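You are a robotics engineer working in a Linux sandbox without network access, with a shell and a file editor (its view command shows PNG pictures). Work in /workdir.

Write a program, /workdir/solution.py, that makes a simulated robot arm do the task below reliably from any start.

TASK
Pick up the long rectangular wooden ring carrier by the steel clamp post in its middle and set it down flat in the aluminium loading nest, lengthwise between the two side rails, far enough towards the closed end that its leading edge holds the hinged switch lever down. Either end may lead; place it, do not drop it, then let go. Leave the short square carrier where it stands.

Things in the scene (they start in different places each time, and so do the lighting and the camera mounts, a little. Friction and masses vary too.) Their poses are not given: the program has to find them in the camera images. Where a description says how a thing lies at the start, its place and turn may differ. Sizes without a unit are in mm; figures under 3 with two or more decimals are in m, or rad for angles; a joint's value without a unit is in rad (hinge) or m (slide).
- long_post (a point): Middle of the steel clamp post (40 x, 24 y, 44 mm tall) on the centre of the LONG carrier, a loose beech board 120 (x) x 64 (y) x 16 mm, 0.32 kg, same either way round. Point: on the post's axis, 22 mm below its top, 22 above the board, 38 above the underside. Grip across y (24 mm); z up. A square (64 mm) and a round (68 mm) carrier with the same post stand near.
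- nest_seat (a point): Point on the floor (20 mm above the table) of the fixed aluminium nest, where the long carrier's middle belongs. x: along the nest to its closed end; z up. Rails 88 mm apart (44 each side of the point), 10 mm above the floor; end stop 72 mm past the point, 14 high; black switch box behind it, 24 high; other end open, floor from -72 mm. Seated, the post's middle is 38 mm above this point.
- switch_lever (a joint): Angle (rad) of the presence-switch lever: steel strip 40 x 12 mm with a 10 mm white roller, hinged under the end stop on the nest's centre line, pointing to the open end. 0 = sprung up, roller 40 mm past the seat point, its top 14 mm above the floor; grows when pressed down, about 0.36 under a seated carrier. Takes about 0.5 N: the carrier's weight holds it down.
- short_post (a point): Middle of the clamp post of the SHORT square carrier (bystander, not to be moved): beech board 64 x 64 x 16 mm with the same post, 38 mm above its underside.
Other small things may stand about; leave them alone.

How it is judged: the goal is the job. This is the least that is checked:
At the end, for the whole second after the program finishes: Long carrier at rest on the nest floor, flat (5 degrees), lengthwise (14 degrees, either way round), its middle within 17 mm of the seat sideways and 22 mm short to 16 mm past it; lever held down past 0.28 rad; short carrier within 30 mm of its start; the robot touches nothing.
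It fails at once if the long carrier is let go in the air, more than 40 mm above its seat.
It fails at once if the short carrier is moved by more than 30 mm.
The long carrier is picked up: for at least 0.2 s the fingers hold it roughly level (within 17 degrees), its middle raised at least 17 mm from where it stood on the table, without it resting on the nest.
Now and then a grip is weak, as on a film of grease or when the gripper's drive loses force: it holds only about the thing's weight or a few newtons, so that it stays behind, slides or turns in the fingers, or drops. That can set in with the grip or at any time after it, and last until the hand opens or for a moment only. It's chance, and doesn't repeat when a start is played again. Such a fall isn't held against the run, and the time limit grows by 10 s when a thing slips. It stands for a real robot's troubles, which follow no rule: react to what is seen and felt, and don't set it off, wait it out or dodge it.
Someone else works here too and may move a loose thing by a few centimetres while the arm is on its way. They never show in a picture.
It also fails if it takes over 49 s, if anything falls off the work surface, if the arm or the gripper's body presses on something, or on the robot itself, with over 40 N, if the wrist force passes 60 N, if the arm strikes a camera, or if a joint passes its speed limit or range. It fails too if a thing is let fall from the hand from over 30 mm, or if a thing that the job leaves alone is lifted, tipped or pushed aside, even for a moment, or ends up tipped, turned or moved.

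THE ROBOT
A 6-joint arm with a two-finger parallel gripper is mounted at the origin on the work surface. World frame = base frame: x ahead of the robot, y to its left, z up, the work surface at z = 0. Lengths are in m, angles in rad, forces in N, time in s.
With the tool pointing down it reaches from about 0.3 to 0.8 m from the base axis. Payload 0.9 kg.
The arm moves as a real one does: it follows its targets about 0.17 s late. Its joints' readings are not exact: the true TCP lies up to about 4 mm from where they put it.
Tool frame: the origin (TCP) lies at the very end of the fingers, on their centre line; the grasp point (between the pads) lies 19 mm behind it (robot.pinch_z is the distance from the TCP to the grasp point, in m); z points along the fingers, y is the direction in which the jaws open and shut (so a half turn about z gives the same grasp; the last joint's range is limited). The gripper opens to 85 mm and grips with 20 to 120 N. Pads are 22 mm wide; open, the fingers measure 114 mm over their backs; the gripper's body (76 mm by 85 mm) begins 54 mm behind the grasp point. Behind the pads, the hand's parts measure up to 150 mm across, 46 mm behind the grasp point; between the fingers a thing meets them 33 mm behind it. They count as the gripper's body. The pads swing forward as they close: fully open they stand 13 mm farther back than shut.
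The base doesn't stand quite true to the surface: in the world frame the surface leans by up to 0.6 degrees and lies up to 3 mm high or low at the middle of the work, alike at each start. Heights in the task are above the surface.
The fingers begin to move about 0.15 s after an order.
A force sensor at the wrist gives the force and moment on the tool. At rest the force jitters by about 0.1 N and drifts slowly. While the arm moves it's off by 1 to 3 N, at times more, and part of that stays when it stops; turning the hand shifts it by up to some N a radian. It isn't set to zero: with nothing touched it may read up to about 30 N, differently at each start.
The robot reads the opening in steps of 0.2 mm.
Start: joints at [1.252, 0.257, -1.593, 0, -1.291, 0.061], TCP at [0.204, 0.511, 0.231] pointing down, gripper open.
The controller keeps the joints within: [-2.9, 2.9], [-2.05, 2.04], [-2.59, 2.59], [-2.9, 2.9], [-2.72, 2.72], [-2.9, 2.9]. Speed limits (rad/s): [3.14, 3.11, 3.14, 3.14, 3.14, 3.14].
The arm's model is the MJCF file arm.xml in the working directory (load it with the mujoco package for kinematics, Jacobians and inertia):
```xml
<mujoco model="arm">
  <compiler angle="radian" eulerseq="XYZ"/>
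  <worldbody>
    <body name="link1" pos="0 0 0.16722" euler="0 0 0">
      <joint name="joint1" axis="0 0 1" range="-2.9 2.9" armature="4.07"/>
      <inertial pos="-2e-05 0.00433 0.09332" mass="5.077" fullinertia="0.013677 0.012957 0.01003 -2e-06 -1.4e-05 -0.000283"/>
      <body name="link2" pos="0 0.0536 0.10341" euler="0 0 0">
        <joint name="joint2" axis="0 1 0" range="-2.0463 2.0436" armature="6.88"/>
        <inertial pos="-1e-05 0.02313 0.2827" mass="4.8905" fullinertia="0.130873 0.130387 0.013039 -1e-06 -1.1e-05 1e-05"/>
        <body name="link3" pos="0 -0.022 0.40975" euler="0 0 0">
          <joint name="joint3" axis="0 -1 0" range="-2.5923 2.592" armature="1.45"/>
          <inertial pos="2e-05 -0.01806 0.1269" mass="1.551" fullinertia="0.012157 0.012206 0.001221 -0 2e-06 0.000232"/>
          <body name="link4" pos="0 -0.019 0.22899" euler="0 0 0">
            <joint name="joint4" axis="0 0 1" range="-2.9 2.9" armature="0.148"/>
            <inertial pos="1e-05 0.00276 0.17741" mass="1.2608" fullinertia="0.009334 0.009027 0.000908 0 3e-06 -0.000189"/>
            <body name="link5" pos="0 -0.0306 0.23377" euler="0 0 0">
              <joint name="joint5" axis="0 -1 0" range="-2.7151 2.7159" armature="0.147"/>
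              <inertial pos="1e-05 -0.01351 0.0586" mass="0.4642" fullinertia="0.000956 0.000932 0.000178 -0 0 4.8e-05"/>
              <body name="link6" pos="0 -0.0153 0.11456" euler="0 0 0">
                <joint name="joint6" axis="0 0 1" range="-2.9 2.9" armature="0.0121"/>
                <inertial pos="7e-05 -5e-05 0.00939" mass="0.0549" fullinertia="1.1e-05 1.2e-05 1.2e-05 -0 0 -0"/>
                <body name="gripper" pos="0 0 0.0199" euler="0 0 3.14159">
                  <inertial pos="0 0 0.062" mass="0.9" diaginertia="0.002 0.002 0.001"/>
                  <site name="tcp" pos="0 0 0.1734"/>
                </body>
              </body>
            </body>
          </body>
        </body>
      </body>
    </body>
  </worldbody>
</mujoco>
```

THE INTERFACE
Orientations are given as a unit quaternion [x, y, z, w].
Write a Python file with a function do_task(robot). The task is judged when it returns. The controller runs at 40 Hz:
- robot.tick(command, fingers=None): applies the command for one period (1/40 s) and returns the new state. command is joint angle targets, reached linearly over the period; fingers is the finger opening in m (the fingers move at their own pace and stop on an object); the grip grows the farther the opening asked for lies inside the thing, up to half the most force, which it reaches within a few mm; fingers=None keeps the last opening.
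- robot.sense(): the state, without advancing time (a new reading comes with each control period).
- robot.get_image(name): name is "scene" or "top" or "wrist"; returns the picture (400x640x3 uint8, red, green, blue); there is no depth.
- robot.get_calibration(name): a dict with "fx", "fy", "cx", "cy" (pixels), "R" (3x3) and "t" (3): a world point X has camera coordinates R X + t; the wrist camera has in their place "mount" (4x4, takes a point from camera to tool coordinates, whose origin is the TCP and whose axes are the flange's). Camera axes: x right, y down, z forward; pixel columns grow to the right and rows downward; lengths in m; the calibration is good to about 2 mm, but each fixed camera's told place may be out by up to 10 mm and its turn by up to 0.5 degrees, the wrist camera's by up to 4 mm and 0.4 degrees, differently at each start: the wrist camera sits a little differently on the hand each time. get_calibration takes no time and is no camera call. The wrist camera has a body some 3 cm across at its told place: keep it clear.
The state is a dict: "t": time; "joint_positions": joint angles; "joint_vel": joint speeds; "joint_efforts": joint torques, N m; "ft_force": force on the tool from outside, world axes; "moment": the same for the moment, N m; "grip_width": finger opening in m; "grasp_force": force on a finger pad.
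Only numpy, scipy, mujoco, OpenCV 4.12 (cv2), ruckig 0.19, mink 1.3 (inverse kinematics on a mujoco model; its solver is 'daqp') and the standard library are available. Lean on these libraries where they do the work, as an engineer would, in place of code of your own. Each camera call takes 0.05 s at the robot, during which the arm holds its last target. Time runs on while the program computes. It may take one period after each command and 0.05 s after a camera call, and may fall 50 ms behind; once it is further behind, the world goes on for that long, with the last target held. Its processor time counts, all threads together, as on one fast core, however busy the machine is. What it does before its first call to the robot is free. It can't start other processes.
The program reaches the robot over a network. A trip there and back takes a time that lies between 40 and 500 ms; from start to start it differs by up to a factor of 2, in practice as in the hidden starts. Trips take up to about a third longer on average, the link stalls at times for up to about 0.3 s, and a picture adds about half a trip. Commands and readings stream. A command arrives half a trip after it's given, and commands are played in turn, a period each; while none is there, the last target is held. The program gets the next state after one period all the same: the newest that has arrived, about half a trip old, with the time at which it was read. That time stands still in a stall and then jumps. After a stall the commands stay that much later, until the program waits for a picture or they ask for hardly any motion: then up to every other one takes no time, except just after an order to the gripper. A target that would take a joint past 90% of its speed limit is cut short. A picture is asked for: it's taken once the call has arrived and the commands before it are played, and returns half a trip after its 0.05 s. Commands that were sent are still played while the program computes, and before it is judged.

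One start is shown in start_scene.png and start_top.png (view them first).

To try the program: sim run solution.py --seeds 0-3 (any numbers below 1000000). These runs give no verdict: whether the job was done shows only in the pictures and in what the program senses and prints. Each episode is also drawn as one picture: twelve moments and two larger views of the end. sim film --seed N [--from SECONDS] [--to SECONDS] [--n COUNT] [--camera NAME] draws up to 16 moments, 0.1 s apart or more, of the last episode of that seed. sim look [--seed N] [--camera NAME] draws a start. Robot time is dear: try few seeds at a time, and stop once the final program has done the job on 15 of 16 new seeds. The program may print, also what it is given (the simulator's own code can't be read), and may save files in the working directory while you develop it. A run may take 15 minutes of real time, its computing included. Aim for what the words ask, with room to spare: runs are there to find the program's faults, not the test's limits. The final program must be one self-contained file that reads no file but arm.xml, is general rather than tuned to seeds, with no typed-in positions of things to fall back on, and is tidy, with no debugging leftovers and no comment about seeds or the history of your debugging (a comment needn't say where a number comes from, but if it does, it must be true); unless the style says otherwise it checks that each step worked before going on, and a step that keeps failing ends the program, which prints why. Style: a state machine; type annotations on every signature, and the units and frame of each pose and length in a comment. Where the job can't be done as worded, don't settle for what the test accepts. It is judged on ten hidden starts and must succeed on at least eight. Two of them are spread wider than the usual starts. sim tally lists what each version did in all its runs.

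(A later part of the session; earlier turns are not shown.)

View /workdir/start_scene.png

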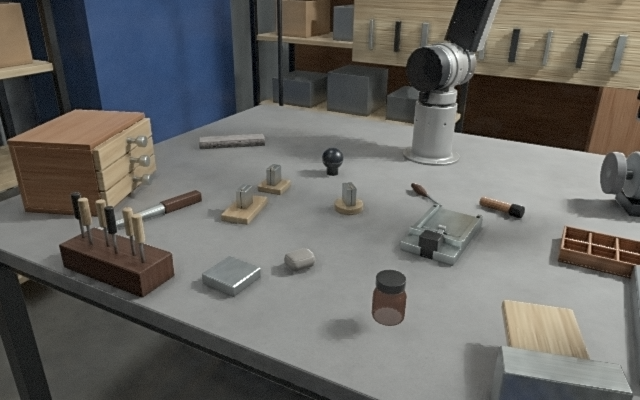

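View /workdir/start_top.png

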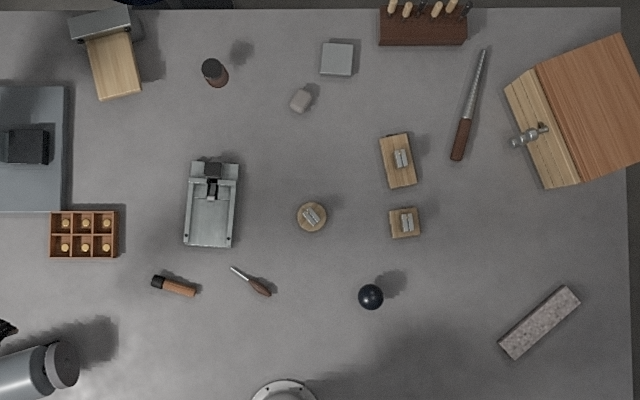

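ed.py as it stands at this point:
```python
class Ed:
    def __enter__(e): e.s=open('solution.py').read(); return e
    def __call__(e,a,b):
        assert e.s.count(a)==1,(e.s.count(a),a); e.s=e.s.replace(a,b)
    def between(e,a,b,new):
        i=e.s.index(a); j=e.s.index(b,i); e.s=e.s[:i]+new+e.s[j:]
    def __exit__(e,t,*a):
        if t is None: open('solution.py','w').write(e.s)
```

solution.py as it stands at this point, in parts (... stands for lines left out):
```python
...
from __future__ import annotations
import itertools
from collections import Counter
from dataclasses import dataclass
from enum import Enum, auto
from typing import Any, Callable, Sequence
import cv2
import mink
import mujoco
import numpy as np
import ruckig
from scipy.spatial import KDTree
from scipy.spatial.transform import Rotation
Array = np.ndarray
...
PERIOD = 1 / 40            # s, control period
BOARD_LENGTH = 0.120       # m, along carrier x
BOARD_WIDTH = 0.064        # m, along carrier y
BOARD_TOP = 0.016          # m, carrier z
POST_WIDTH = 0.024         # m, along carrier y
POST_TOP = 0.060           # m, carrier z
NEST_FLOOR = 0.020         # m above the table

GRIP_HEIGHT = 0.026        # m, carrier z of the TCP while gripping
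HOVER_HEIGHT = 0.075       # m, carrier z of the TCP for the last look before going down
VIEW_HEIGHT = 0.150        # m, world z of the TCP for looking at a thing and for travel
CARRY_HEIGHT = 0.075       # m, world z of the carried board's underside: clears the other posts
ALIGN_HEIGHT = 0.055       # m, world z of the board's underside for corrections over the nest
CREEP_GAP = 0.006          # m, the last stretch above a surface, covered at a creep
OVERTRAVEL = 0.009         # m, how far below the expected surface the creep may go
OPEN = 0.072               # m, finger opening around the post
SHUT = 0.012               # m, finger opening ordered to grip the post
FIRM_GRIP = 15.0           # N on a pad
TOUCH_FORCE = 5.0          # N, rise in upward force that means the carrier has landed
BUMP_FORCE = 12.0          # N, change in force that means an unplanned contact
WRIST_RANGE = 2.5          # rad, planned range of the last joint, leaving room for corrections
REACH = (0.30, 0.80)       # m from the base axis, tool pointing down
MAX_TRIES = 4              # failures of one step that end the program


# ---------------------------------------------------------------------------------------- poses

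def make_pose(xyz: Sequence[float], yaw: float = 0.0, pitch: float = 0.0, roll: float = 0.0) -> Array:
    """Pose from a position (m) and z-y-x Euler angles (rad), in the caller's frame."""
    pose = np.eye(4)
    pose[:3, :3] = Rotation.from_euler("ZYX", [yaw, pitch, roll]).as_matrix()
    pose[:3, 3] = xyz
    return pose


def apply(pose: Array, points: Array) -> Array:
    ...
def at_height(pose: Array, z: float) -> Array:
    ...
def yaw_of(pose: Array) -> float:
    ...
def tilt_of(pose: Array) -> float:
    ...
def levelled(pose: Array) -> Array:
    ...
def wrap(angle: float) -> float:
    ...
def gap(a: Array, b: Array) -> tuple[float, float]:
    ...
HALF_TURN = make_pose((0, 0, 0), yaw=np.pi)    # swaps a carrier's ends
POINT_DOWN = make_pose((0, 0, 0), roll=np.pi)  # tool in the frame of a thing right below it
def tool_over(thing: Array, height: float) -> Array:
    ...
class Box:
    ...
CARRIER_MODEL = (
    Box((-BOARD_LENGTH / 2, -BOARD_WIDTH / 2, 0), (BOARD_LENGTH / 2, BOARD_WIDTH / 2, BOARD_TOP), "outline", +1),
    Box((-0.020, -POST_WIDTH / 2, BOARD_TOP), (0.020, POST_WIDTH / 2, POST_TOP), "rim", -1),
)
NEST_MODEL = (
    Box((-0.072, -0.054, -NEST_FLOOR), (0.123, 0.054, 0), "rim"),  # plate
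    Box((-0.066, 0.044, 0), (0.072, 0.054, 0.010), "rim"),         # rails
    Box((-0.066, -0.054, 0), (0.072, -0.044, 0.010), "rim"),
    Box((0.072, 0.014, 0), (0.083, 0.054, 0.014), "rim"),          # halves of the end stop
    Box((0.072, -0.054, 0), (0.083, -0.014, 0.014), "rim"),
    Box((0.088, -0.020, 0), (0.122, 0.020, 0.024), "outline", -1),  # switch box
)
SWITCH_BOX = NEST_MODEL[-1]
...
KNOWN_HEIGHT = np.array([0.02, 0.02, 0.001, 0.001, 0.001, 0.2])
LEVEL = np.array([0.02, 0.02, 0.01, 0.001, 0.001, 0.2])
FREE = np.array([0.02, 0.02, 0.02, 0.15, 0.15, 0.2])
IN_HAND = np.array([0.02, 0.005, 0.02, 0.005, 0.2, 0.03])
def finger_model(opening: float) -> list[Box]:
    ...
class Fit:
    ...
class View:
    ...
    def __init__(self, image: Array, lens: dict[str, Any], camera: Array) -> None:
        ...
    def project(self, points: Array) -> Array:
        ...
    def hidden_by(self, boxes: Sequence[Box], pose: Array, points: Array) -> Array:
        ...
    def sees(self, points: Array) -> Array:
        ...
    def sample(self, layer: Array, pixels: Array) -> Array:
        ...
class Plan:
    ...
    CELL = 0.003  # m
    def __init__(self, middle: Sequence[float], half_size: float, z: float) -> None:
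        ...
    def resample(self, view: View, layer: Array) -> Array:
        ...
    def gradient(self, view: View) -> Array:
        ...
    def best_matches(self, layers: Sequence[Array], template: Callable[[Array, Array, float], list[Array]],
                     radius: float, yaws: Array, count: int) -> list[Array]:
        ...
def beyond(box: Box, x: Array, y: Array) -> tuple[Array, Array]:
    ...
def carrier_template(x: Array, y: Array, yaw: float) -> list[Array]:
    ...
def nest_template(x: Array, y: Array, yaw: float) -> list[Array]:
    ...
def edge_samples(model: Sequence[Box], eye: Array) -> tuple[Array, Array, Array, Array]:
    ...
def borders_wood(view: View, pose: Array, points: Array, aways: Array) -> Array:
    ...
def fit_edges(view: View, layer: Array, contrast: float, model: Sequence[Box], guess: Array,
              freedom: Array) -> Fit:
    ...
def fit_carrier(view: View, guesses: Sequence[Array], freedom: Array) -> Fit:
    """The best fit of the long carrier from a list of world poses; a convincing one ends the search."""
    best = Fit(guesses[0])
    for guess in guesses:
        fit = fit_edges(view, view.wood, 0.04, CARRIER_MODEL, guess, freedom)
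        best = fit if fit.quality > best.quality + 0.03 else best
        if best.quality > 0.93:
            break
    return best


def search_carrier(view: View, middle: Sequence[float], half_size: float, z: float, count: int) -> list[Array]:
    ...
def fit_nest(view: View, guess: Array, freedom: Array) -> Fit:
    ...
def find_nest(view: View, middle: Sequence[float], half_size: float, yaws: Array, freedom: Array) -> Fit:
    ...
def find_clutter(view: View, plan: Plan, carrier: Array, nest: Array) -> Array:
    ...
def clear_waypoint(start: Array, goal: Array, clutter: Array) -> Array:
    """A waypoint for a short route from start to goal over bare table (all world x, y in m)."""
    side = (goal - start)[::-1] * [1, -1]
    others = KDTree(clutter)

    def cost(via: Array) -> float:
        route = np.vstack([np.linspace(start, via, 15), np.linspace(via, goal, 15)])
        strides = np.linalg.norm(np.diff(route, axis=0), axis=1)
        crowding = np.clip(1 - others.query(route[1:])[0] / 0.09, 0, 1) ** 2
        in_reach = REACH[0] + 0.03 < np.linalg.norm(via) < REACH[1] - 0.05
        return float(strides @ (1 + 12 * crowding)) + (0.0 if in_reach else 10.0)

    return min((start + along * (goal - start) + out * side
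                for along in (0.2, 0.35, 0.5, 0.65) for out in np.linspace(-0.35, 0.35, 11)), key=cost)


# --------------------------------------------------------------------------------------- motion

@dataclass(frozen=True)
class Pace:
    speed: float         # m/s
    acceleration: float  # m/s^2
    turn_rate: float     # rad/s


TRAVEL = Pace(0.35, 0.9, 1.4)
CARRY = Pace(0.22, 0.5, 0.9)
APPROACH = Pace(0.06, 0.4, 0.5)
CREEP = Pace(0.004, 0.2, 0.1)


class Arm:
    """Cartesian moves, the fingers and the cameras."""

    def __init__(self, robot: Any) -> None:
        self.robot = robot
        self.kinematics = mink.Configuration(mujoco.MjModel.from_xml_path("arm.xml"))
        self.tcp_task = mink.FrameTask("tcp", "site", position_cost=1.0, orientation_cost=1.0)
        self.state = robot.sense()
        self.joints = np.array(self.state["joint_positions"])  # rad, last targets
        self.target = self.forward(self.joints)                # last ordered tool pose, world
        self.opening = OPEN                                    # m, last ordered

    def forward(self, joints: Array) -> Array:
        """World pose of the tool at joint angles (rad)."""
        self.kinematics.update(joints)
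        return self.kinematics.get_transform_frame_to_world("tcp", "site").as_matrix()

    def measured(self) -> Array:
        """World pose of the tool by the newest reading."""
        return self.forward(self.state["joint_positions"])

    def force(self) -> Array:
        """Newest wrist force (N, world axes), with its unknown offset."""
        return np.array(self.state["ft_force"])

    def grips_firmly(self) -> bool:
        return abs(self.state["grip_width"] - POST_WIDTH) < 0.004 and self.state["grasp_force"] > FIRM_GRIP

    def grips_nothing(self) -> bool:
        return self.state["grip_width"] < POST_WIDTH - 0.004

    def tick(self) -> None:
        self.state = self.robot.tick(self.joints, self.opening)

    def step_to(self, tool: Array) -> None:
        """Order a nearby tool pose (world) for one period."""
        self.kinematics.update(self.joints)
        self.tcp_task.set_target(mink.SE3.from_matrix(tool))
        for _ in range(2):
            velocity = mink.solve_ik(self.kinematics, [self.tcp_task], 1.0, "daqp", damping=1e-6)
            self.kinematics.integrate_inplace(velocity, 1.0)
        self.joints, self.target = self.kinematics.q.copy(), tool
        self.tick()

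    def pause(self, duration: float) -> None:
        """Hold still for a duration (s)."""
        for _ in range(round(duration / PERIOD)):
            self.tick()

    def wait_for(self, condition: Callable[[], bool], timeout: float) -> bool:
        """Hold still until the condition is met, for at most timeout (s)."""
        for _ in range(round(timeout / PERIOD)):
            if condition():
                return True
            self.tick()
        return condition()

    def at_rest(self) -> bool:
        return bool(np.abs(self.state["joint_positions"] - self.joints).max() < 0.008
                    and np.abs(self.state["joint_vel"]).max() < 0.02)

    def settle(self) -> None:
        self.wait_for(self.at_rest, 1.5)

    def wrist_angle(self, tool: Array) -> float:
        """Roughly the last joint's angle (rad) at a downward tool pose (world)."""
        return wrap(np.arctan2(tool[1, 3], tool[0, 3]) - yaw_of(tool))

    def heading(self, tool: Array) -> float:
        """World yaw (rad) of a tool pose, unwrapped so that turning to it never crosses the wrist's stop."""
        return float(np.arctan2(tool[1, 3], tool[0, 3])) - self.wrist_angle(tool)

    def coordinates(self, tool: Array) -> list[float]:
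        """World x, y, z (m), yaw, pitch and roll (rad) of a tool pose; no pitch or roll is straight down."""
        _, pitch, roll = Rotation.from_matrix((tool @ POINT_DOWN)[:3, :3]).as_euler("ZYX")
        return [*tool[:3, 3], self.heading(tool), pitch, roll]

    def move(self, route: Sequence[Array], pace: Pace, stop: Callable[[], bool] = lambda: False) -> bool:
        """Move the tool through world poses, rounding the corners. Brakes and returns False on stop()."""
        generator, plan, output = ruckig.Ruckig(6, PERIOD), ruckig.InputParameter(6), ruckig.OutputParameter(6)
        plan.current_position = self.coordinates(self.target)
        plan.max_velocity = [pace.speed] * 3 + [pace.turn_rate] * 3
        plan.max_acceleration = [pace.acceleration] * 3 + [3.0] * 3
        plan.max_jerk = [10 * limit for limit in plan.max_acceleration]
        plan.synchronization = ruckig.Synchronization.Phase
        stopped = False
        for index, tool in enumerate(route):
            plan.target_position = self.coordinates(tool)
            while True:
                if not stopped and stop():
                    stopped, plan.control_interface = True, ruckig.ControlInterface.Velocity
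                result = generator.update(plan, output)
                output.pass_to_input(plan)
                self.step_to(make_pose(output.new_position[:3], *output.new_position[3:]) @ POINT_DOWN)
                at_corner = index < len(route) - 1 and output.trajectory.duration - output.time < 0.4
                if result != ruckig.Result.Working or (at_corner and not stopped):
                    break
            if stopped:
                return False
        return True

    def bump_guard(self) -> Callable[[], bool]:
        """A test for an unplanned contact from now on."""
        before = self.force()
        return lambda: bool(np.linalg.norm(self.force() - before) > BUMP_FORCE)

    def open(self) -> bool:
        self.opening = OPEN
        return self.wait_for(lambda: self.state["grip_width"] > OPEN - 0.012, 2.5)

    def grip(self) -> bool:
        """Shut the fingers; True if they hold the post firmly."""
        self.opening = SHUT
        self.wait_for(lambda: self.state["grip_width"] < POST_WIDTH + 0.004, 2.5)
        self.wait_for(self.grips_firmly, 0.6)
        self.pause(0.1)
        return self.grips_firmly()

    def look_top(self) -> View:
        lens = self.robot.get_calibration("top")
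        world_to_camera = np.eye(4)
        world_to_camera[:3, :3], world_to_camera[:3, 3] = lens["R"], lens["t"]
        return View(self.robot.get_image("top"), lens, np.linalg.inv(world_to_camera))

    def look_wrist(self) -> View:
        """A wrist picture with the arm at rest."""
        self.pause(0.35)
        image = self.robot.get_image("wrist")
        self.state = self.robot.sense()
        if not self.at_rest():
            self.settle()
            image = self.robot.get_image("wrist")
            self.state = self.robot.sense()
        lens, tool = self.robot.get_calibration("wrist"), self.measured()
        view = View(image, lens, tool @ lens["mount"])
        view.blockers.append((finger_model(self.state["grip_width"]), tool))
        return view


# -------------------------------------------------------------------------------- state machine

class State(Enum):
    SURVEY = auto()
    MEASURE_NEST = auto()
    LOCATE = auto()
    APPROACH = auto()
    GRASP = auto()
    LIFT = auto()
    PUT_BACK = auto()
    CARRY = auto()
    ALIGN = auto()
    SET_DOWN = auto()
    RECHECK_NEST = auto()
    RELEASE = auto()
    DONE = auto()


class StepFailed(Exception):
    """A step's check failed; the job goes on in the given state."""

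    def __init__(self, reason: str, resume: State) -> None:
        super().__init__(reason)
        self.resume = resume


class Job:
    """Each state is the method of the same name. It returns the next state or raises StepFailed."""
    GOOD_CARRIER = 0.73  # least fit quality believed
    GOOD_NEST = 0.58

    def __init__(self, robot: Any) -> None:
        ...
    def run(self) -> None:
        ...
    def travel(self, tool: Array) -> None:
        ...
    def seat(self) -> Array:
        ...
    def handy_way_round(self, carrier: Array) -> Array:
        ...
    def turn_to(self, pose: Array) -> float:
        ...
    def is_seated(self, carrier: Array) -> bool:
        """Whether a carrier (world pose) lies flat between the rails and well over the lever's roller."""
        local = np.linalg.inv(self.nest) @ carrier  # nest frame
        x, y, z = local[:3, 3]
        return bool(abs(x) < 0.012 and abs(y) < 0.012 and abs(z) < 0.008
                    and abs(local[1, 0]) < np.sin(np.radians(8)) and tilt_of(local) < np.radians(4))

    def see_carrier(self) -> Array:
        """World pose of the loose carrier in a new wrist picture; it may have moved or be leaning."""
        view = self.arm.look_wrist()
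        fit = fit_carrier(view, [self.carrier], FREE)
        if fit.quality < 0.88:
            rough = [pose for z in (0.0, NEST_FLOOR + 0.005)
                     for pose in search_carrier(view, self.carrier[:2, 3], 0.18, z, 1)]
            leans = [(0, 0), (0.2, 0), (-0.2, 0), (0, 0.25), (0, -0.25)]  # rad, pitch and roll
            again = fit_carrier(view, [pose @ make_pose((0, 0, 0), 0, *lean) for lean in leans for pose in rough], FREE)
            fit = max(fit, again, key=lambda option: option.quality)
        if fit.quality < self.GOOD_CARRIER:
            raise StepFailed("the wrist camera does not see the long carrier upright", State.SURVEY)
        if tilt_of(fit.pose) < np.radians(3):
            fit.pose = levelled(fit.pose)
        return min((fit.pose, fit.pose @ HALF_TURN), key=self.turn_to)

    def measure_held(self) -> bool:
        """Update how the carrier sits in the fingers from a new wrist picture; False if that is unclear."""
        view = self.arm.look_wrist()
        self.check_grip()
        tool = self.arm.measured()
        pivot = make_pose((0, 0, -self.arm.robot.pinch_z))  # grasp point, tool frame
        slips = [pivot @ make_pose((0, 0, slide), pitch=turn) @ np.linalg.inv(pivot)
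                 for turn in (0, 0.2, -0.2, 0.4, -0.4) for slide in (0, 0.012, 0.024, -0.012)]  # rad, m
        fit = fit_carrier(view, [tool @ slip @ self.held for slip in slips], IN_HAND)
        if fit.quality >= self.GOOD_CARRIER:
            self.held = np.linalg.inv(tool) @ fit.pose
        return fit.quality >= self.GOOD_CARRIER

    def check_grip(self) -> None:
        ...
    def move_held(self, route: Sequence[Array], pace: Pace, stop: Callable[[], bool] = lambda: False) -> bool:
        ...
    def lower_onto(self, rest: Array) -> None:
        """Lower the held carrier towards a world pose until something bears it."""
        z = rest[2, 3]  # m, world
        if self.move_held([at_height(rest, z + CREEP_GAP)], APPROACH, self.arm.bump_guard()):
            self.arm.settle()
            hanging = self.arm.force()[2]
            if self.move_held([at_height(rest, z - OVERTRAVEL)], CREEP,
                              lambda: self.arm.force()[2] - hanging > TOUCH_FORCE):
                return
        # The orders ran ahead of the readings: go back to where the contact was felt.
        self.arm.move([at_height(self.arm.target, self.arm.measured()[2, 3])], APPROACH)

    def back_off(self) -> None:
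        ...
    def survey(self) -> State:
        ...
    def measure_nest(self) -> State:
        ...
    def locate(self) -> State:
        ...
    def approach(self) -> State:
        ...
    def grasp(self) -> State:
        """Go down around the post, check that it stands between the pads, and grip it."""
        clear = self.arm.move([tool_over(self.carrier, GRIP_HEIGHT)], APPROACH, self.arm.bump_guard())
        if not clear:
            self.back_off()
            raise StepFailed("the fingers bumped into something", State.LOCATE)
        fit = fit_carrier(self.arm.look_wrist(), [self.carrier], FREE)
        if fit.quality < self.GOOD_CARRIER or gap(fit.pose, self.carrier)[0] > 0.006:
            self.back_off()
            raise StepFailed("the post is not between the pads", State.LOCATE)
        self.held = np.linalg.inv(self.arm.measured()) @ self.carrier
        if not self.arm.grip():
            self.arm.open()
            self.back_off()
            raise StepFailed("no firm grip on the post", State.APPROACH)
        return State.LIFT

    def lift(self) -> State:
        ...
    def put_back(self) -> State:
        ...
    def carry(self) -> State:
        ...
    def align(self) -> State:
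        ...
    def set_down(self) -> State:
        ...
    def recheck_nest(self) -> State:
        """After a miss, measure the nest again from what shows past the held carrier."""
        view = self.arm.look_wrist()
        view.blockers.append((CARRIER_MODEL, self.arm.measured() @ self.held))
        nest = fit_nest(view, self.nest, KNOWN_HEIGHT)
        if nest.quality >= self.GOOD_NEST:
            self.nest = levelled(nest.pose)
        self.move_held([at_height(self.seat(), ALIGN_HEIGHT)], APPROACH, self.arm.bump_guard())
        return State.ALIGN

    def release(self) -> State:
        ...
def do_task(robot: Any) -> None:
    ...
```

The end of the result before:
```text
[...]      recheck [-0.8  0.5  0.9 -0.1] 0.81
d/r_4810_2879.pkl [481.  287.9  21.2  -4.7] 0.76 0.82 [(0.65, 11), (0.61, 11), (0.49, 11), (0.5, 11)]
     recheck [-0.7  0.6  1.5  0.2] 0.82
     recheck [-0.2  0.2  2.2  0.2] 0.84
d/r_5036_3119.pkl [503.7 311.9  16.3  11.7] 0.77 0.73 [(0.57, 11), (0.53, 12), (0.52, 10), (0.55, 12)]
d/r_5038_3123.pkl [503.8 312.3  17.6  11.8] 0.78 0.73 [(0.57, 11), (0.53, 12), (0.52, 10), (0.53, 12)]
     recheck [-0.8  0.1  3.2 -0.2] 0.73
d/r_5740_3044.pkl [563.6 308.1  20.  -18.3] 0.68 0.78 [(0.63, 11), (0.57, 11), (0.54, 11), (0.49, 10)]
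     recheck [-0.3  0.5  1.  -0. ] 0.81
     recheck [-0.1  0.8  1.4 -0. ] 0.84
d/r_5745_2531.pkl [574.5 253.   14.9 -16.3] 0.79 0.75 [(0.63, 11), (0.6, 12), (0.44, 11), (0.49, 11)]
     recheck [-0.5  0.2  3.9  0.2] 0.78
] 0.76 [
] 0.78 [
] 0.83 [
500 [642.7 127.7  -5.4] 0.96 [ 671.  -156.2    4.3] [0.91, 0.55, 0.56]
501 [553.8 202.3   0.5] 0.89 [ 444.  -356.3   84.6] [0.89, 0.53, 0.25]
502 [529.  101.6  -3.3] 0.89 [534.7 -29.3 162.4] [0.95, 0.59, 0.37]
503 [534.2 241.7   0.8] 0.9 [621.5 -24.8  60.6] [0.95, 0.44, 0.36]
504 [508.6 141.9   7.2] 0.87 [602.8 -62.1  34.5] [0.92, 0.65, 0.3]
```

```bash
cd /workdir; python - <<'E'
from ed import Ed
with Ed() as r:
    r("GOOD_NEST = 0.58","GOOD_NEST = 0.5")
    r.between("        if self.move_held([at_height(rest, z + CREEP_GAP)]","        # The orders ran",'''        bumped = self.arm.bump_guard()
        if self.move_held([at_height(rest, z + CREEP_GAP)], APPROACH, bumped):
            self.arm.settle()
        if not bumped():
            hanging = self.arm.force()[2]  # N
            self.move_held([at_height(rest, z - OVERTRAVEL)], CREEP,
                           lambda: self.arm.force()[2] - hanging > TOUCH_FORCE)
''')
    r('''        clear = self.arm.move([tool_over(self.carrier, GRIP_HEIGHT)], APPROACH, self.arm.bump_guard())
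        if not clear:
            self.back_off()
            raise StepFailed("the fingers bumped into something", State.LOCATE)
        fit = fit_carrier(self.arm.look_wrist(), [self.carrier], FREE)
''','''        if not self.arm.move([tool_over(self.carrier, GRIP_HEIGHT)], APPROACH, self.arm.bump_guard()):
            self.back_off()
            raise StepFailed("the fingers bumped into something", State.LOCATE)
        fit = fit_carrier(self.arm.look_wrist(), [self.carrier], FREE)
''')
    r("or gap(fit.pose, self.carrier)[0] > 0.006:","or gap(fit.pose, self.carrier)[0] > 0.008:")
E
cat > f_nest.py <<'E'
def FAULT(job,cur):
    f=job.measure_nest
    def m():
        r=f(); print('measured',job.nest[:3,3]); job.nest=job.nest@make_pose((.013,0,0)); return r
    job.measure_nest=m
E
cat solution.py hook.py f_nest.py > dbg.py; sim run dbg.py --seeds 100
```

```text
seed 100: ran (26.62 s, 1.2 s of it while the program computed)
  peaks (forces smoothed over 0.04 s; joint_speed as a share of its limit): {'wrist_N': 19.83, 'joint_speed': 0.48}
  printed:
    measured [0.5635299  0.30805654 0.01978249]
    16.9 s, SET_DOWN: the carrier is not flat on the seat
    25.3 s: the long carrier is seated in the nest.
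    survey@0.0 measure_nest@0.0 locate@3.4 approach@6.0 grasp@7.2 lift@9.5 carry@10.9 align@13.7 set_down@14.2 recheck_nest@16.9 align@18.0 set_down@18.5 release@23.4
    q [('surv', 8, 0.95), ('meas', 7, 0.69), ('loca', 2, 0.96), ('appr', 1, 0.98), ('gras', 1, 0.99), ('lift', 1, 0.97), ('alig', 1, 0.94), ('set_', 1, 0.98), ('rech', 7, 0.79), ('alig', 1, 0.95), ('set_', 1, 0.95), ('rele', 1, 0.97)]
    nest [563.7, 308.8, 21.5, -18.2, 0.0, 0.0] held [0.7, 0.0, 27.7, 0.1, 2.5, -0.0] final in nest [1.6, -0.2, -7.0, -0.0, 0.0, 0.0]
    r_5637_3088
seed 100 drawn, picture: /workdir/pics/film_17_100.png
1 run
```

```bash
cd /workdir; python - <<'E'
from ed import Ed
with Ed() as r:
    r("abs(z) < 0.008","-0.012 < z < 0.007")
    r("OVERTRAVEL = 0.009","OVERTRAVEL = 0.012")
    r("            self.nest = levelled(nest.pose)\n        self.move_held","            self.nest = at_height(levelled(nest.pose), self.nest[2, 3])\n        self.move_held")
    r("    GOOD_CARRIER = 0.73  # least fit quality believed\n    GOOD_NEST = 0.5\n","\n")
    r.s=r.s.replace("self.GOOD_","GOOD_")
    r("if fit.quality < 0.88:","if fit.quality < SURE_CARRIER:")
    r("if best.quality > 0.93:","if best.quality > EXACT_CARRIER:")
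    r("MAX_TRIES = 4 ","MAX_TRIES = 4 ")
    r("# failures of one step that end the program\n","""# failures of one step that end the program

GOOD_NEST = 0.50           # least fit quality believed for the nest
GOOD_CARRIER = 0.73        # least fit quality believed for the long carrier
SURE_CARRIER = 0.88        # fit quality that makes a search of the picture needless
EXACT_CARRIER = 0.93       # fit quality that makes further guesses needless
""")
    r("hanging = self.arm.force()[2]  # N","hanging = self.arm.force()[2]  # N, world z")
E
python -m pyflakes solution.py 2>/dev/null; awk 'length>120' solution.py; sed -n '1,/^class Arm/p' solution.py
```

```text
        inward *= np.sign(np.sum(inward * (pixels - view.project(apply(pose, points + 0.002 * aways))), axis=1))[:, None]
        motions = [np.tile(axis, (len(points), 1)) for axis in np.eye(3)] + [np.cross(axis, points) for axis in np.eye(3)]
"""Pick up the long ring carrier by its post and seat it in the loading nest.

The top camera finds the carrier and the nest roughly. The wrist camera then measures the nest,
the carrier on the table and the carrier in the hand by fitting edge models, so that errors of its
mount largely cancel. The carrier is lowered until the floor is felt, and let go once seen seated.

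Units are m, rad, N and s. A pose is a 4x4 matrix from a thing's frame to the frame named with it.
  world:   the robot's base frame, z up, table near z = 0.
  tool:    origin at the TCP, z along the fingers, y across the jaws, wrist camera on the +x side.
  carrier: origin in the middle of the board's underside, x along the board, z up the post.
  nest:    origin at the seat point on the floor, x towards the closed end, z up.
"""
from __future__ import annotations

import itertools
from collections import Counter
from dataclasses import dataclass
from enum import Enum, auto
from typing import Any, Callable, Sequence

import cv2
import mink
import mujoco
import numpy as np
import ruckig
from scipy.spatial import KDTree
from scipy.spatial.transform import Rotation

Array = np.ndarray
cv2.setNumThreads(1)

PERIOD = 1 / 40            # s, control period
BOARD_LENGTH = 0.120       # m, along carrier x
BOARD_WIDTH = 0.064        # m, along carrier y
BOARD_TOP = 0.016          # m, carrier z
POST_WIDTH = 0.024         # m, along carrier y
POST_TOP = 0.060           # m, carrier z
NEST_FLOOR = 0.020         # m above the table

GRIP_HEIGHT = 0.026        # m, carrier z of the TCP while gripping
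HOVER_HEIGHT = 0.075       # m, carrier z of the TCP for the last look before going down
VIEW_HEIGHT = 0.150        # m, world z of the TCP for looking at a thing and for travel
CARRY_HEIGHT = 0.075       # m, world z of the carried board's underside: clears the other posts
ALIGN_HEIGHT = 0.055       # m, world z of the board's underside for corrections over the nest
CREEP_GAP = 0.006          # m, the last stretch above a surface, covered at a creep
OVERTRAVEL = 0.012         # m, how far below the expected surface the creep may go
OPEN = 0.072               # m, finger opening around the post
SHUT = 0.012               # m, finger opening ordered to grip the post
FIRM_GRIP = 15.0           # N on a pad
TOUCH_FORCE = 5.0          # N, rise in upward force that means the carrier has landed
BUMP_FORCE = 12.0          # N, change in force that means an unplanned contact
WRIST_RANGE = 2.5          # rad, planned range of the last joint, leaving room for corrections
REACH = (0.30, 0.80)       # m from the base axis, tool pointing down
MAX_TRIES = 4              # failures of one step that end the program

GOOD_NEST = 0.50           # least fit quality believed for the nest
GOOD_CARRIER = 0.73        # least fit quality believed for the long carrier
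SURE_CARRIER = 0.88        # fit quality that makes a search of the picture needless
EXACT_CARRIER = 0.93       # fit quality that makes further guesses needless


# ---------------------------------------------------------------------------------------- poses

def make_pose(xyz: Sequence[float], yaw: float = 0.0, pitch: float = 0.0, roll: float = 0.0) -> Array:
    """Pose from a position (m) and z-y-x Euler angles (rad), in the caller's frame."""
    pose = np.eye(4)
    pose[:3, :3] = Rotation.from_euler("ZYX", [yaw, pitch, roll]).as_matrix()
    pose[:3, 3] = xyz
    return pose


def apply(pose: Array, points: Array) -> Array:
    """Take points (..., 3; m) from the pose's own frame to its parent frame."""
    return points @ pose[:3, :3].T + pose[:3, 3]


def at_height(pose: Array, z: float) -> Array:
    """The same world pose at world height z (m)."""
    moved = pose.copy()
    moved[2, 3] = z
    return moved


def yaw_of(pose: Array) -> float:
    """Heading (rad) of the pose's x axis in its parent frame."""
    return float(np.arctan2(pose[1, 0], pose[0, 0]))


def tilt_of(pose: Array) -> float:
    """Angle (rad) between the pose's z axis and its parent's."""
    return float(np.arccos(np.clip(pose[2, 2], -1, 1)))


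def levelled(pose: Array) -> Array:
    """The same world pose without its tilt."""
    return make_pose(pose[:3, 3], yaw_of(pose))


def wrap(angle: float) -> float:
    """The same angle (rad) within -pi..pi."""
    return (angle + np.pi) % (2 * np.pi) - np.pi


def gap(a: Array, b: Array) -> tuple[float, float]:
    """Distance (m) and angle (rad) between two poses given in one frame."""
    delta = np.linalg.inv(a) @ b
    return float(np.linalg.norm(delta[:3, 3])), float(Rotation.from_matrix(delta[:3, :3]).magnitude())


HALF_TURN = make_pose((0, 0, 0), yaw=np.pi)    # swaps a carrier's ends
POINT_DOWN = make_pose((0, 0, 0), roll=np.pi)  # tool in the frame of a thing right below it


def tool_over(thing: Array, height: float) -> Array:
    """World pose of the tool pointing at a thing (world pose) from a height (m) on its z axis."""
    return thing @ make_pose((0, 0, height)) @ POINT_DOWN


# --------------------------------------------------------------------------------------- vision

@dataclass(frozen=True)
class Box:
    """A block of a model, and which of its edges show in a picture."""
    low: tuple[float, float, float]   # m, model frame
    high: tuple[float, float, float]  # m, model frame
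    edges: str = "none"               # "outline", "rim" (around the top face) or "none"
    sign: int = 0                     # +1: the block is brighter than around it, -1: darker, 0: either


CARRIER_MODEL = (
    Box((-BOARD_LENGTH / 2, -BOARD_WIDTH / 2, 0), (BOARD_LENGTH / 2, BOARD_WIDTH / 2, BOARD_TOP), "outline", +1),
    Box((-0.020, -POST_WIDTH / 2, BOARD_TOP), (0.020, POST_WIDTH / 2, POST_TOP), "rim", -1),
)
NEST_MODEL = (
    Box((-0.072, -0.054, -NEST_FLOOR), (0.123, 0.054, 0), "rim"),  # plate
    Box((-0.066, 0.044, 0), (0.072, 0.054, 0.010), "rim"),         # rails
    Box((-0.066, -0.054, 0), (0.072, -0.044, 0.010), "rim"),
    Box((0.072, 0.014, 0), (0.083, 0.054, 0.014), "rim"),          # halves of the end stop
    Box((0.072, -0.054, 0), (0.083, -0.014, 0.014), "rim"),
    Box((0.088, -0.020, 0), (0.122, 0.020, 0.024), "outline", -1),  # switch box
)
SWITCH_BOX = NEST_MODEL[-1]

# How far a fit may stray from its guess: x, y, z (m) and turns about them (rad), model frame.
KNOWN_HEIGHT = np.array([0.02, 0.02, 0.001, 0.001, 0.001, 0.2])
LEVEL = np.array([0.02, 0.02, 0.01, 0.001, 0.001, 0.2])
FREE = np.array([0.02, 0.02, 0.02, 0.15, 0.15, 0.2])
IN_HAND = np.array([0.02, 0.005, 0.02, 0.005, 0.2, 0.03])


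def finger_model(opening: float) -> list[Box]:
    """The pads and knuckles (m, tool frame) at a finger opening (m)."""
    inner = opening / 2 - 0.002
    return [Box((-0.012, inner, -0.2), (0.012, inner + 0.014, -0.002)),
            Box((-0.012, -inner - 0.014, -0.2), (0.012, -inner, -0.002)),
            Box((-0.020, inner, -0.2), (0.020, 0.08, -0.042)),
            Box((-0.020, -0.08, -0.2), (0.020, -inner, -0.042))]


@dataclass
class Fit:
    pose: Array           # model in the world
    quality: float = 0.0  # share of the visible edges that the picture confirms, along x or y, whichever is less
    support: float = 0.0  # like quality, but over all edges and counting faint ones for less


class View:
    """A picture and the place it was taken from."""

    def __init__(self, image: Array, lens: dict[str, Any], camera: Array) -> None:
        """camera: its pose in the world."""
        self.camera = camera
        self.blockers: list[tuple[Sequence[Box], Array]] = []  # models in the way, with their world poses
        self.focal = np.array([lens["fx"], lens["fy"]])   # pixels
        self.centre = np.array([lens["cx"], lens["cy"]])  # pixels
        rgb = cv2.GaussianBlur(image.astype(np.float32), (0, 0), 0.8)
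        self.shade = np.log(rgb.mean(axis=2) + 15)
        brightness = cv2.dilate(rgb[..., 0] + rgb[..., 2], np.ones((3, 3)))  # keeps dark fringes from looking warm
        warmth = (rgb[..., 0] - rgb[..., 2]) / (brightness + 20)
        table = np.clip(np.median(warmth[::4, ::4]), -0.06, 0.06)
        self.wood = np.clip((warmth - table) / 0.22, 0, 1).astype(np.float32)  # 0 grey, 1 beech

    def project(self, points: Array) -> Array:
        """Pixels of world points (m)."""
        local = apply(np.linalg.inv(self.camera), points)
        return local[..., :2] / np.maximum(local[..., 2:], 1e-3) * self.focal + self.centre

    def hidden_by(self, boxes: Sequence[Box], pose: Array, points: Array) -> Array:
        """Which world points (m) lie behind the boxes of a model at a world pose."""
        inverse = np.linalg.inv(pose)
        eye = apply(inverse, self.camera[:3, 3])
        ray = apply(inverse, points) - eye + 1e-12
        hidden = np.zeros(points.shape[:-1], bool)
        for box in boxes:
            a, b = (np.add(box.low, 2e-4) - eye) / ray, (np.subtract(box.high, 2e-4) - eye) / ray
            enter, leave = np.minimum(a, b).max(axis=-1), np.maximum(a, b).min(axis=-1)
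            hidden |= (enter < leave) & (enter < 1) & (leave > 0)
        return hidden

    def sees(self, points: Array) -> Array:
        """Which world points (m) are in the picture and not behind a blocker."""
        pixels = self.project(points)
        seen = np.all((pixels > 4) & (pixels < np.array(self.shade.shape[::-1]) - 5), axis=-1)
        for boxes, pose in self.blockers:
            seen &= ~self.hidden_by(boxes, pose, points)
        return seen

    def sample(self, layer: Array, pixels: Array) -> Array:
        """Values of a picture layer at a 2D array of pixels."""
        return cv2.remap(layer, pixels.astype(np.float32), None, cv2.INTER_LINEAR, borderMode=cv2.BORDER_REPLICATE)


class Plan:
    """A square, level grid in the world, to resample pictures on. Rows run along y, columns along x."""
    CELL = 0.003  # m

    def __init__(self, middle: Sequence[float], half_size: float, z: float) -> None:
        """middle: world x, y (m). half_size: m. z: world height (m)."""
        steps = np.arange(-half_size, half_size, self.CELL)
        x, y = np.meshgrid(middle[0] + steps, middle[1] + steps)
        self.points = np.dstack([x, y, np.full_like(x, z)])  # m, world

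    def resample(self, view: View, layer: Array) -> Array:
        return view.sample(layer, view.project(self.points))

    def gradient(self, view: View) -> Array:
        """Brightness gradient per cell as a complex number (x + iy)."""
        shade = self.resample(view, view.shade)
        return (cv2.Sobel(shade, -1, 1, 0) + 1j * cv2.Sobel(shade, -1, 0, 1)) / 8 * view.sees(self.points)

    def best_matches(self, layers: Sequence[Array], template: Callable[[Array, Array, float], list[Array]],
                     radius: float, yaws: Array, count: int) -> list[Array]:
        """World poses at which a template, drawn within a radius (m), best matches the layers."""
        cells = round(radius / self.CELL)
        x, y = np.meshgrid(*[np.arange(-cells, cells + 1) * self.CELL] * 2)
        padded = [np.pad(layer.astype(np.float32), cells) for layer in layers]
        scores = []
        for yaw in yaws:
            c, s = np.cos(yaw), np.sin(yaw)
            kernels = template(c * x + s * y, c * y - s * x, yaw)
            scores.append(sum(cv2.matchTemplate(layer, kernel.astype(np.float32), cv2.TM_CCORR)
                              for layer, kernel in zip(padded, kernels)))
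        best, turn = np.max(scores, axis=0), np.argmax(scores, axis=0)
        poses = []
        for _ in range(count):
            cell = np.unravel_index(best.argmax(), best.shape)
            poses.append(make_pose(self.points[cell], yaws[turn[cell]]))
            best[np.linalg.norm(self.points - self.points[cell], axis=-1) < 0.03] = -np.inf
        return poses


def beyond(box: Box, x: Array, y: Array) -> tuple[Array, Array]:
    """How far (m) model-frame points lie outside a box along x and along y; negative inside."""
    return np.maximum(box.low[0] - x, x - box.high[0]), np.maximum(box.low[1] - y, y - box.high[1])


def carrier_template(x: Array, y: Array, yaw: float) -> list[Array]:
    """Wood on the board and none around it, at carrier-frame x, y (m)."""
    board, post = (np.maximum(*beyond(box, x, y)) for box in CARRIER_MODEL)
    inside, around = (board < 0) & (post > 0.008), (board > 0.002) & (board < 0.016)
    return [inside / inside.sum() - around / around.sum()]


def nest_template(x: Array, y: Array, yaw: float) -> list[Array]:
    """Edge directions (doubled angle) and the dark switch box, at nest-frame x, y (m)."""
    across, along = np.zeros(x.shape, bool), np.zeros(x.shape, bool)
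    for box in NEST_MODEL:
        dx, dy = beyond(box, x, y)
        across |= (np.abs(dx) < 0.003) & (dy < 0)
        along |= (np.abs(dy) < 0.003) & (dx < 0)
    edges = across / across.sum() - along / along.sum()
    dark = np.maximum(*beyond(SWITCH_BOX, x, y)) < 0
    plate = (np.maximum(*beyond(NEST_MODEL[0], x, y)) < 0) & ~dark
    return [edges * np.cos(2 * yaw), edges * np.sin(2 * yaw), 0.5 * (plate / plate.sum() - dark / dark.sum())]


def edge_samples(model: Sequence[Box], eye: Array) -> tuple[Array, Array, Array, Array]:
    """Points (m, model frame) on the edges that show from eye (m, model frame), each with its edge's
    direction, a direction away from its box and that box's sign."""
    rows = []
    for box in model:
        ends = np.array([box.low, box.high])
        faces_eye = np.array([eye < ends[0], eye > ends[1]])
        for (axis, a, b), i, j in itertools.product([(0, 1, 2), (1, 0, 2), (2, 0, 1)], (0, 1), (0, 1)):
            on_rim, on_outline = b == 2 and j == 1, faces_eye[i, a] != faces_eye[j, b]
            if not (on_rim if box.edges == "rim" else on_outline):
                continue
            away = np.zeros(3)
            away[[a, b]] = 2 * i - 1, (2 * j - 1 if box.edges == "outline" else 0)
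            length = ends[1, axis] - ends[0, axis]
            count = max(1, round(length / 0.005))
            for k in range(count):
                point = np.empty(3)
                point[[axis, a, b]] = ends[0, axis] + length * (k + 0.5) / count, ends[i, a], ends[j, b]
                rows.append((point, np.eye(3)[axis], away, box.sign))
    return tuple(np.array(column) for column in zip(*rows))


def borders_wood(view: View, pose: Array, points: Array, aways: Array) -> Array:
    """Which edge points (m, carrier frame) of a carrier at a world pose have bare board beside them."""
    board, post = CARRIER_MODEL
    on_post = points[:, 2] > BOARD_TOP + 0.001
    beside = apply(pose, points + np.where(on_post[:, None], 0.002, -0.003) * aways)
    far_behind = 2 * beside - view.camera[:3, 3]
    return np.where(on_post, view.hidden_by([board], pose, far_behind), ~view.hidden_by([post], pose, beside))


def fit_edges(view: View, layer: Array, contrast: float, model: Sequence[Box], guess: Array,
              freedom: Array) -> Fit:
    """Move a model from a guessed world pose until its edges lie on those of a picture layer.

    contrast is the least slope per pixel that counts as an edge."""
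    pose, strayed = guess.copy(), np.zeros(6)
    scale = view.focal[0] / np.linalg.norm(view.camera[:3, 3] - guess[:3, 3])  # pixels per m
    for search in (0.009, 0.006, 0.004, 0.003, 0.002, 0.002):  # m, to either side of an edge
        eye = apply(np.linalg.inv(pose), view.camera[:3, 3])
        points, directions, aways, signs = edge_samples(model, eye)
        world = apply(pose, points)
        shown = view.sees(world) & ~view.hidden_by(model, pose, world)
        if model is CARRIER_MODEL:
            shown &= borders_wood(view, pose, points, aways)
        if shown.sum() < 15:
            return Fit(pose)
        points, directions, aways, signs = points[shown], directions[shown], aways[shown], signs[shown]
        pixels = view.project(world[shown])
        tangent = view.project(apply(pose, points + 0.002 * directions)) - pixels
        inward = tangent[:, ::-1] * [1, -1] / np.linalg.norm(tangent, axis=1, keepdims=True)
        inward *= np.sign(np.sum(inward * (pixels - view.project(apply(pose, points + 0.002 * aways))), axis=1))[:, None]

        # The steepest nearby step across each edge, at offsets in pixels.
        reach = max(2.5, search * scale)
        offsets = np.arange(-reach, reach + 0.01, 0.25)
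        lines = pixels[:, None] + offsets[:, None] * inward[:, None]
        profile = np.mean([view.sample(layer, lines + k * tangent[:, None]) for k in (-1, 0, 1)], axis=0)
        slope = cv2.blur(np.gradient(profile, offsets, axis=1), (5, 1))
        slope = np.where(signs[:, None] == 0, np.abs(slope), slope * signs[:, None])
        peak = np.argmax(slope * (1 - 0.5 * (offsets / reach) ** 2), axis=1)
        strength = slope[np.arange(len(peak)), peak] / contrast
        found = (strength > 1) & (peak > 0) & (peak < len(offsets) - 1)
        miss = offsets[peak]

        # A robust linear step, in the model's frame.
        motions = [np.tile(axis, (len(points), 1)) for axis in np.eye(3)] + [np.cross(axis, points) for axis in np.eye(3)]
        jacobian = np.column_stack([np.sum((view.project(apply(pose, points + 1e-4 * m)) - pixels) * inward, axis=1)
                                    for m in motions]) / 1e-4
        step = np.zeros(6)
        for _ in range(6):
            weight = found / (1 + ((miss - jacobian @ step) / (reach / 3)) ** 2)
            step = np.linalg.solve(jacobian.T @ (weight[:, None] * jacobian) + np.diag(freedom ** -2),
                                   jacobian.T @ (weight * miss) - strayed / freedom ** 2)
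        strayed += step
        pose = pose @ make_pose(step[:3], *step[:2:-1])

    confirmed = found / (1 + ((miss - jacobian @ step) / max(1.5, 0.001 * scale)) ** 4)
    quality = float(np.min(confirmed @ directions[:, :2] / np.maximum(directions[:, :2].sum(axis=0), 1)))
    return Fit(pose, quality, float(np.mean(confirmed * np.tanh(strength / 6))))


def fit_carrier(view: View, guesses: Sequence[Array], freedom: Array) -> Fit:
    """The best fit of the long carrier from a list of world poses; a convincing one ends the search."""
    best = Fit(guesses[0])
    for guess in guesses:
        fit = fit_edges(view, view.wood, 0.04, CARRIER_MODEL, guess, freedom)
        best = fit if fit.quality > best.quality + 0.03 else best
        if best.quality > EXACT_CARRIER:
            break
    return best


def search_carrier(view: View, middle: Sequence[float], half_size: float, z: float, count: int) -> list[Array]:
    """Rough world poses of the long carrier near world x, y (m), if it stands at world height z (m)."""
    plan = Plan(middle, half_size, z + BOARD_TOP)
    wood = (np.minimum(1.5 * plan.resample(view, view.wood), 1) - 0.5) * view.sees(plan.points)
    matches = plan.best_matches([wood], carrier_template, 0.09, np.radians(np.arange(0, 180, 6)), count)
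    return [at_height(pose, z) for pose in matches]


def fit_nest(view: View, guess: Array, freedom: Array) -> Fit:
    """The best fit of the nest around a world pose. Its parallel edges can be taken for one another,
    so the fit is started from several places."""
    shifts = [(0, 0), (-0.006, 0), (0.006, 0), (-0.012, 0), (0.012, 0), (0, -0.008), (0, 0.008)]  # m, nest frame
    return max((fit_edges(view, view.shade, 0.015, NEST_MODEL, guess @ make_pose((x, y, 0)), freedom)
                for x, y in shifts), key=lambda fit: fit.support)


def find_nest(view: View, middle: Sequence[float], half_size: float, yaws: Array, freedom: Array) -> Fit:
    """The nest near world x, y (m), searched at the given headings (rad)."""
    plan = Plan(middle, half_size, NEST_FLOOR + 0.010)
    gradient = plan.gradient(view)
    edges = gradient ** 2 / (np.abs(gradient) ** 2 + 0.04 ** 2)
    shade = plan.resample(view, view.shade)
    light = np.clip((shade - np.median(view.shade[::4, ::4])) / 0.6, -1, 0) * view.sees(plan.points)
    matches = plan.best_matches([edges.real, edges.imag, light], nest_template, 0.138, yaws, 1)
    return fit_nest(view, at_height(matches[0], NEST_FLOOR), freedom)


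def find_clutter(view: View, plan: Plan, carrier: Array, nest: Array) -> Array:
    """World x, y (m) on the outlines of the switch box and of the things around the carrier and
    the nest (world poses)."""
    points = plan.points[np.abs(plan.gradient(view)) > 0.06]
    for pose, box in ((carrier, CARRIER_MODEL[0]), (nest, NEST_MODEL[0])):
        local = apply(np.linalg.inv(pose), points)
        points = points[np.maximum(*beyond(box, local[:, 0], local[:, 1])) > 0.035]
    corners = np.array(list(itertools.product(*zip(SWITCH_BOX.low, SWITCH_BOX.high))))  # m, nest frame
    return np.vstack([points, apply(nest, corners)])[:, :2]


def clear_waypoint(start: Array, goal: Array, clutter: Array) -> Array:
    """A waypoint for a short route from start to goal over bare table (all world x, y in m)."""
    side = (goal - start)[::-1] * [1, -1]
    others = KDTree(clutter)

    def cost(via: Array) -> float:
        route = np.vstack([np.linspace(start, via, 15), np.linspace(via, goal, 15)])
        strides = np.linalg.norm(np.diff(route, axis=0), axis=1)
        crowding = np.clip(1 - others.query(route[1:])[0] / 0.09, 0, 1) ** 2
        in_reach = REACH[0] + 0.03 < np.linalg.norm(via) < REACH[1] - 0.05
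        return float(strides @ (1 + 12 * crowding)) + (0.0 if in_reach else 10.0)

    return min((start + along * (goal - start) + out * side
                for along in (0.2, 0.35, 0.5, 0.65) for out in np.linspace(-0.35, 0.35, 11)), key=cost)


# --------------------------------------------------------------------------------------- motion

@dataclass(frozen=True)
class Pace:
    speed: float         # m/s
    acceleration: float  # m/s^2
    turn_rate: float     # rad/s


TRAVEL = Pace(0.35, 0.9, 1.4)
CARRY = Pace(0.22, 0.5, 0.9)
APPROACH = Pace(0.06, 0.4, 0.5)
CREEP = Pace(0.004, 0.2, 0.1)


class Arm:
```

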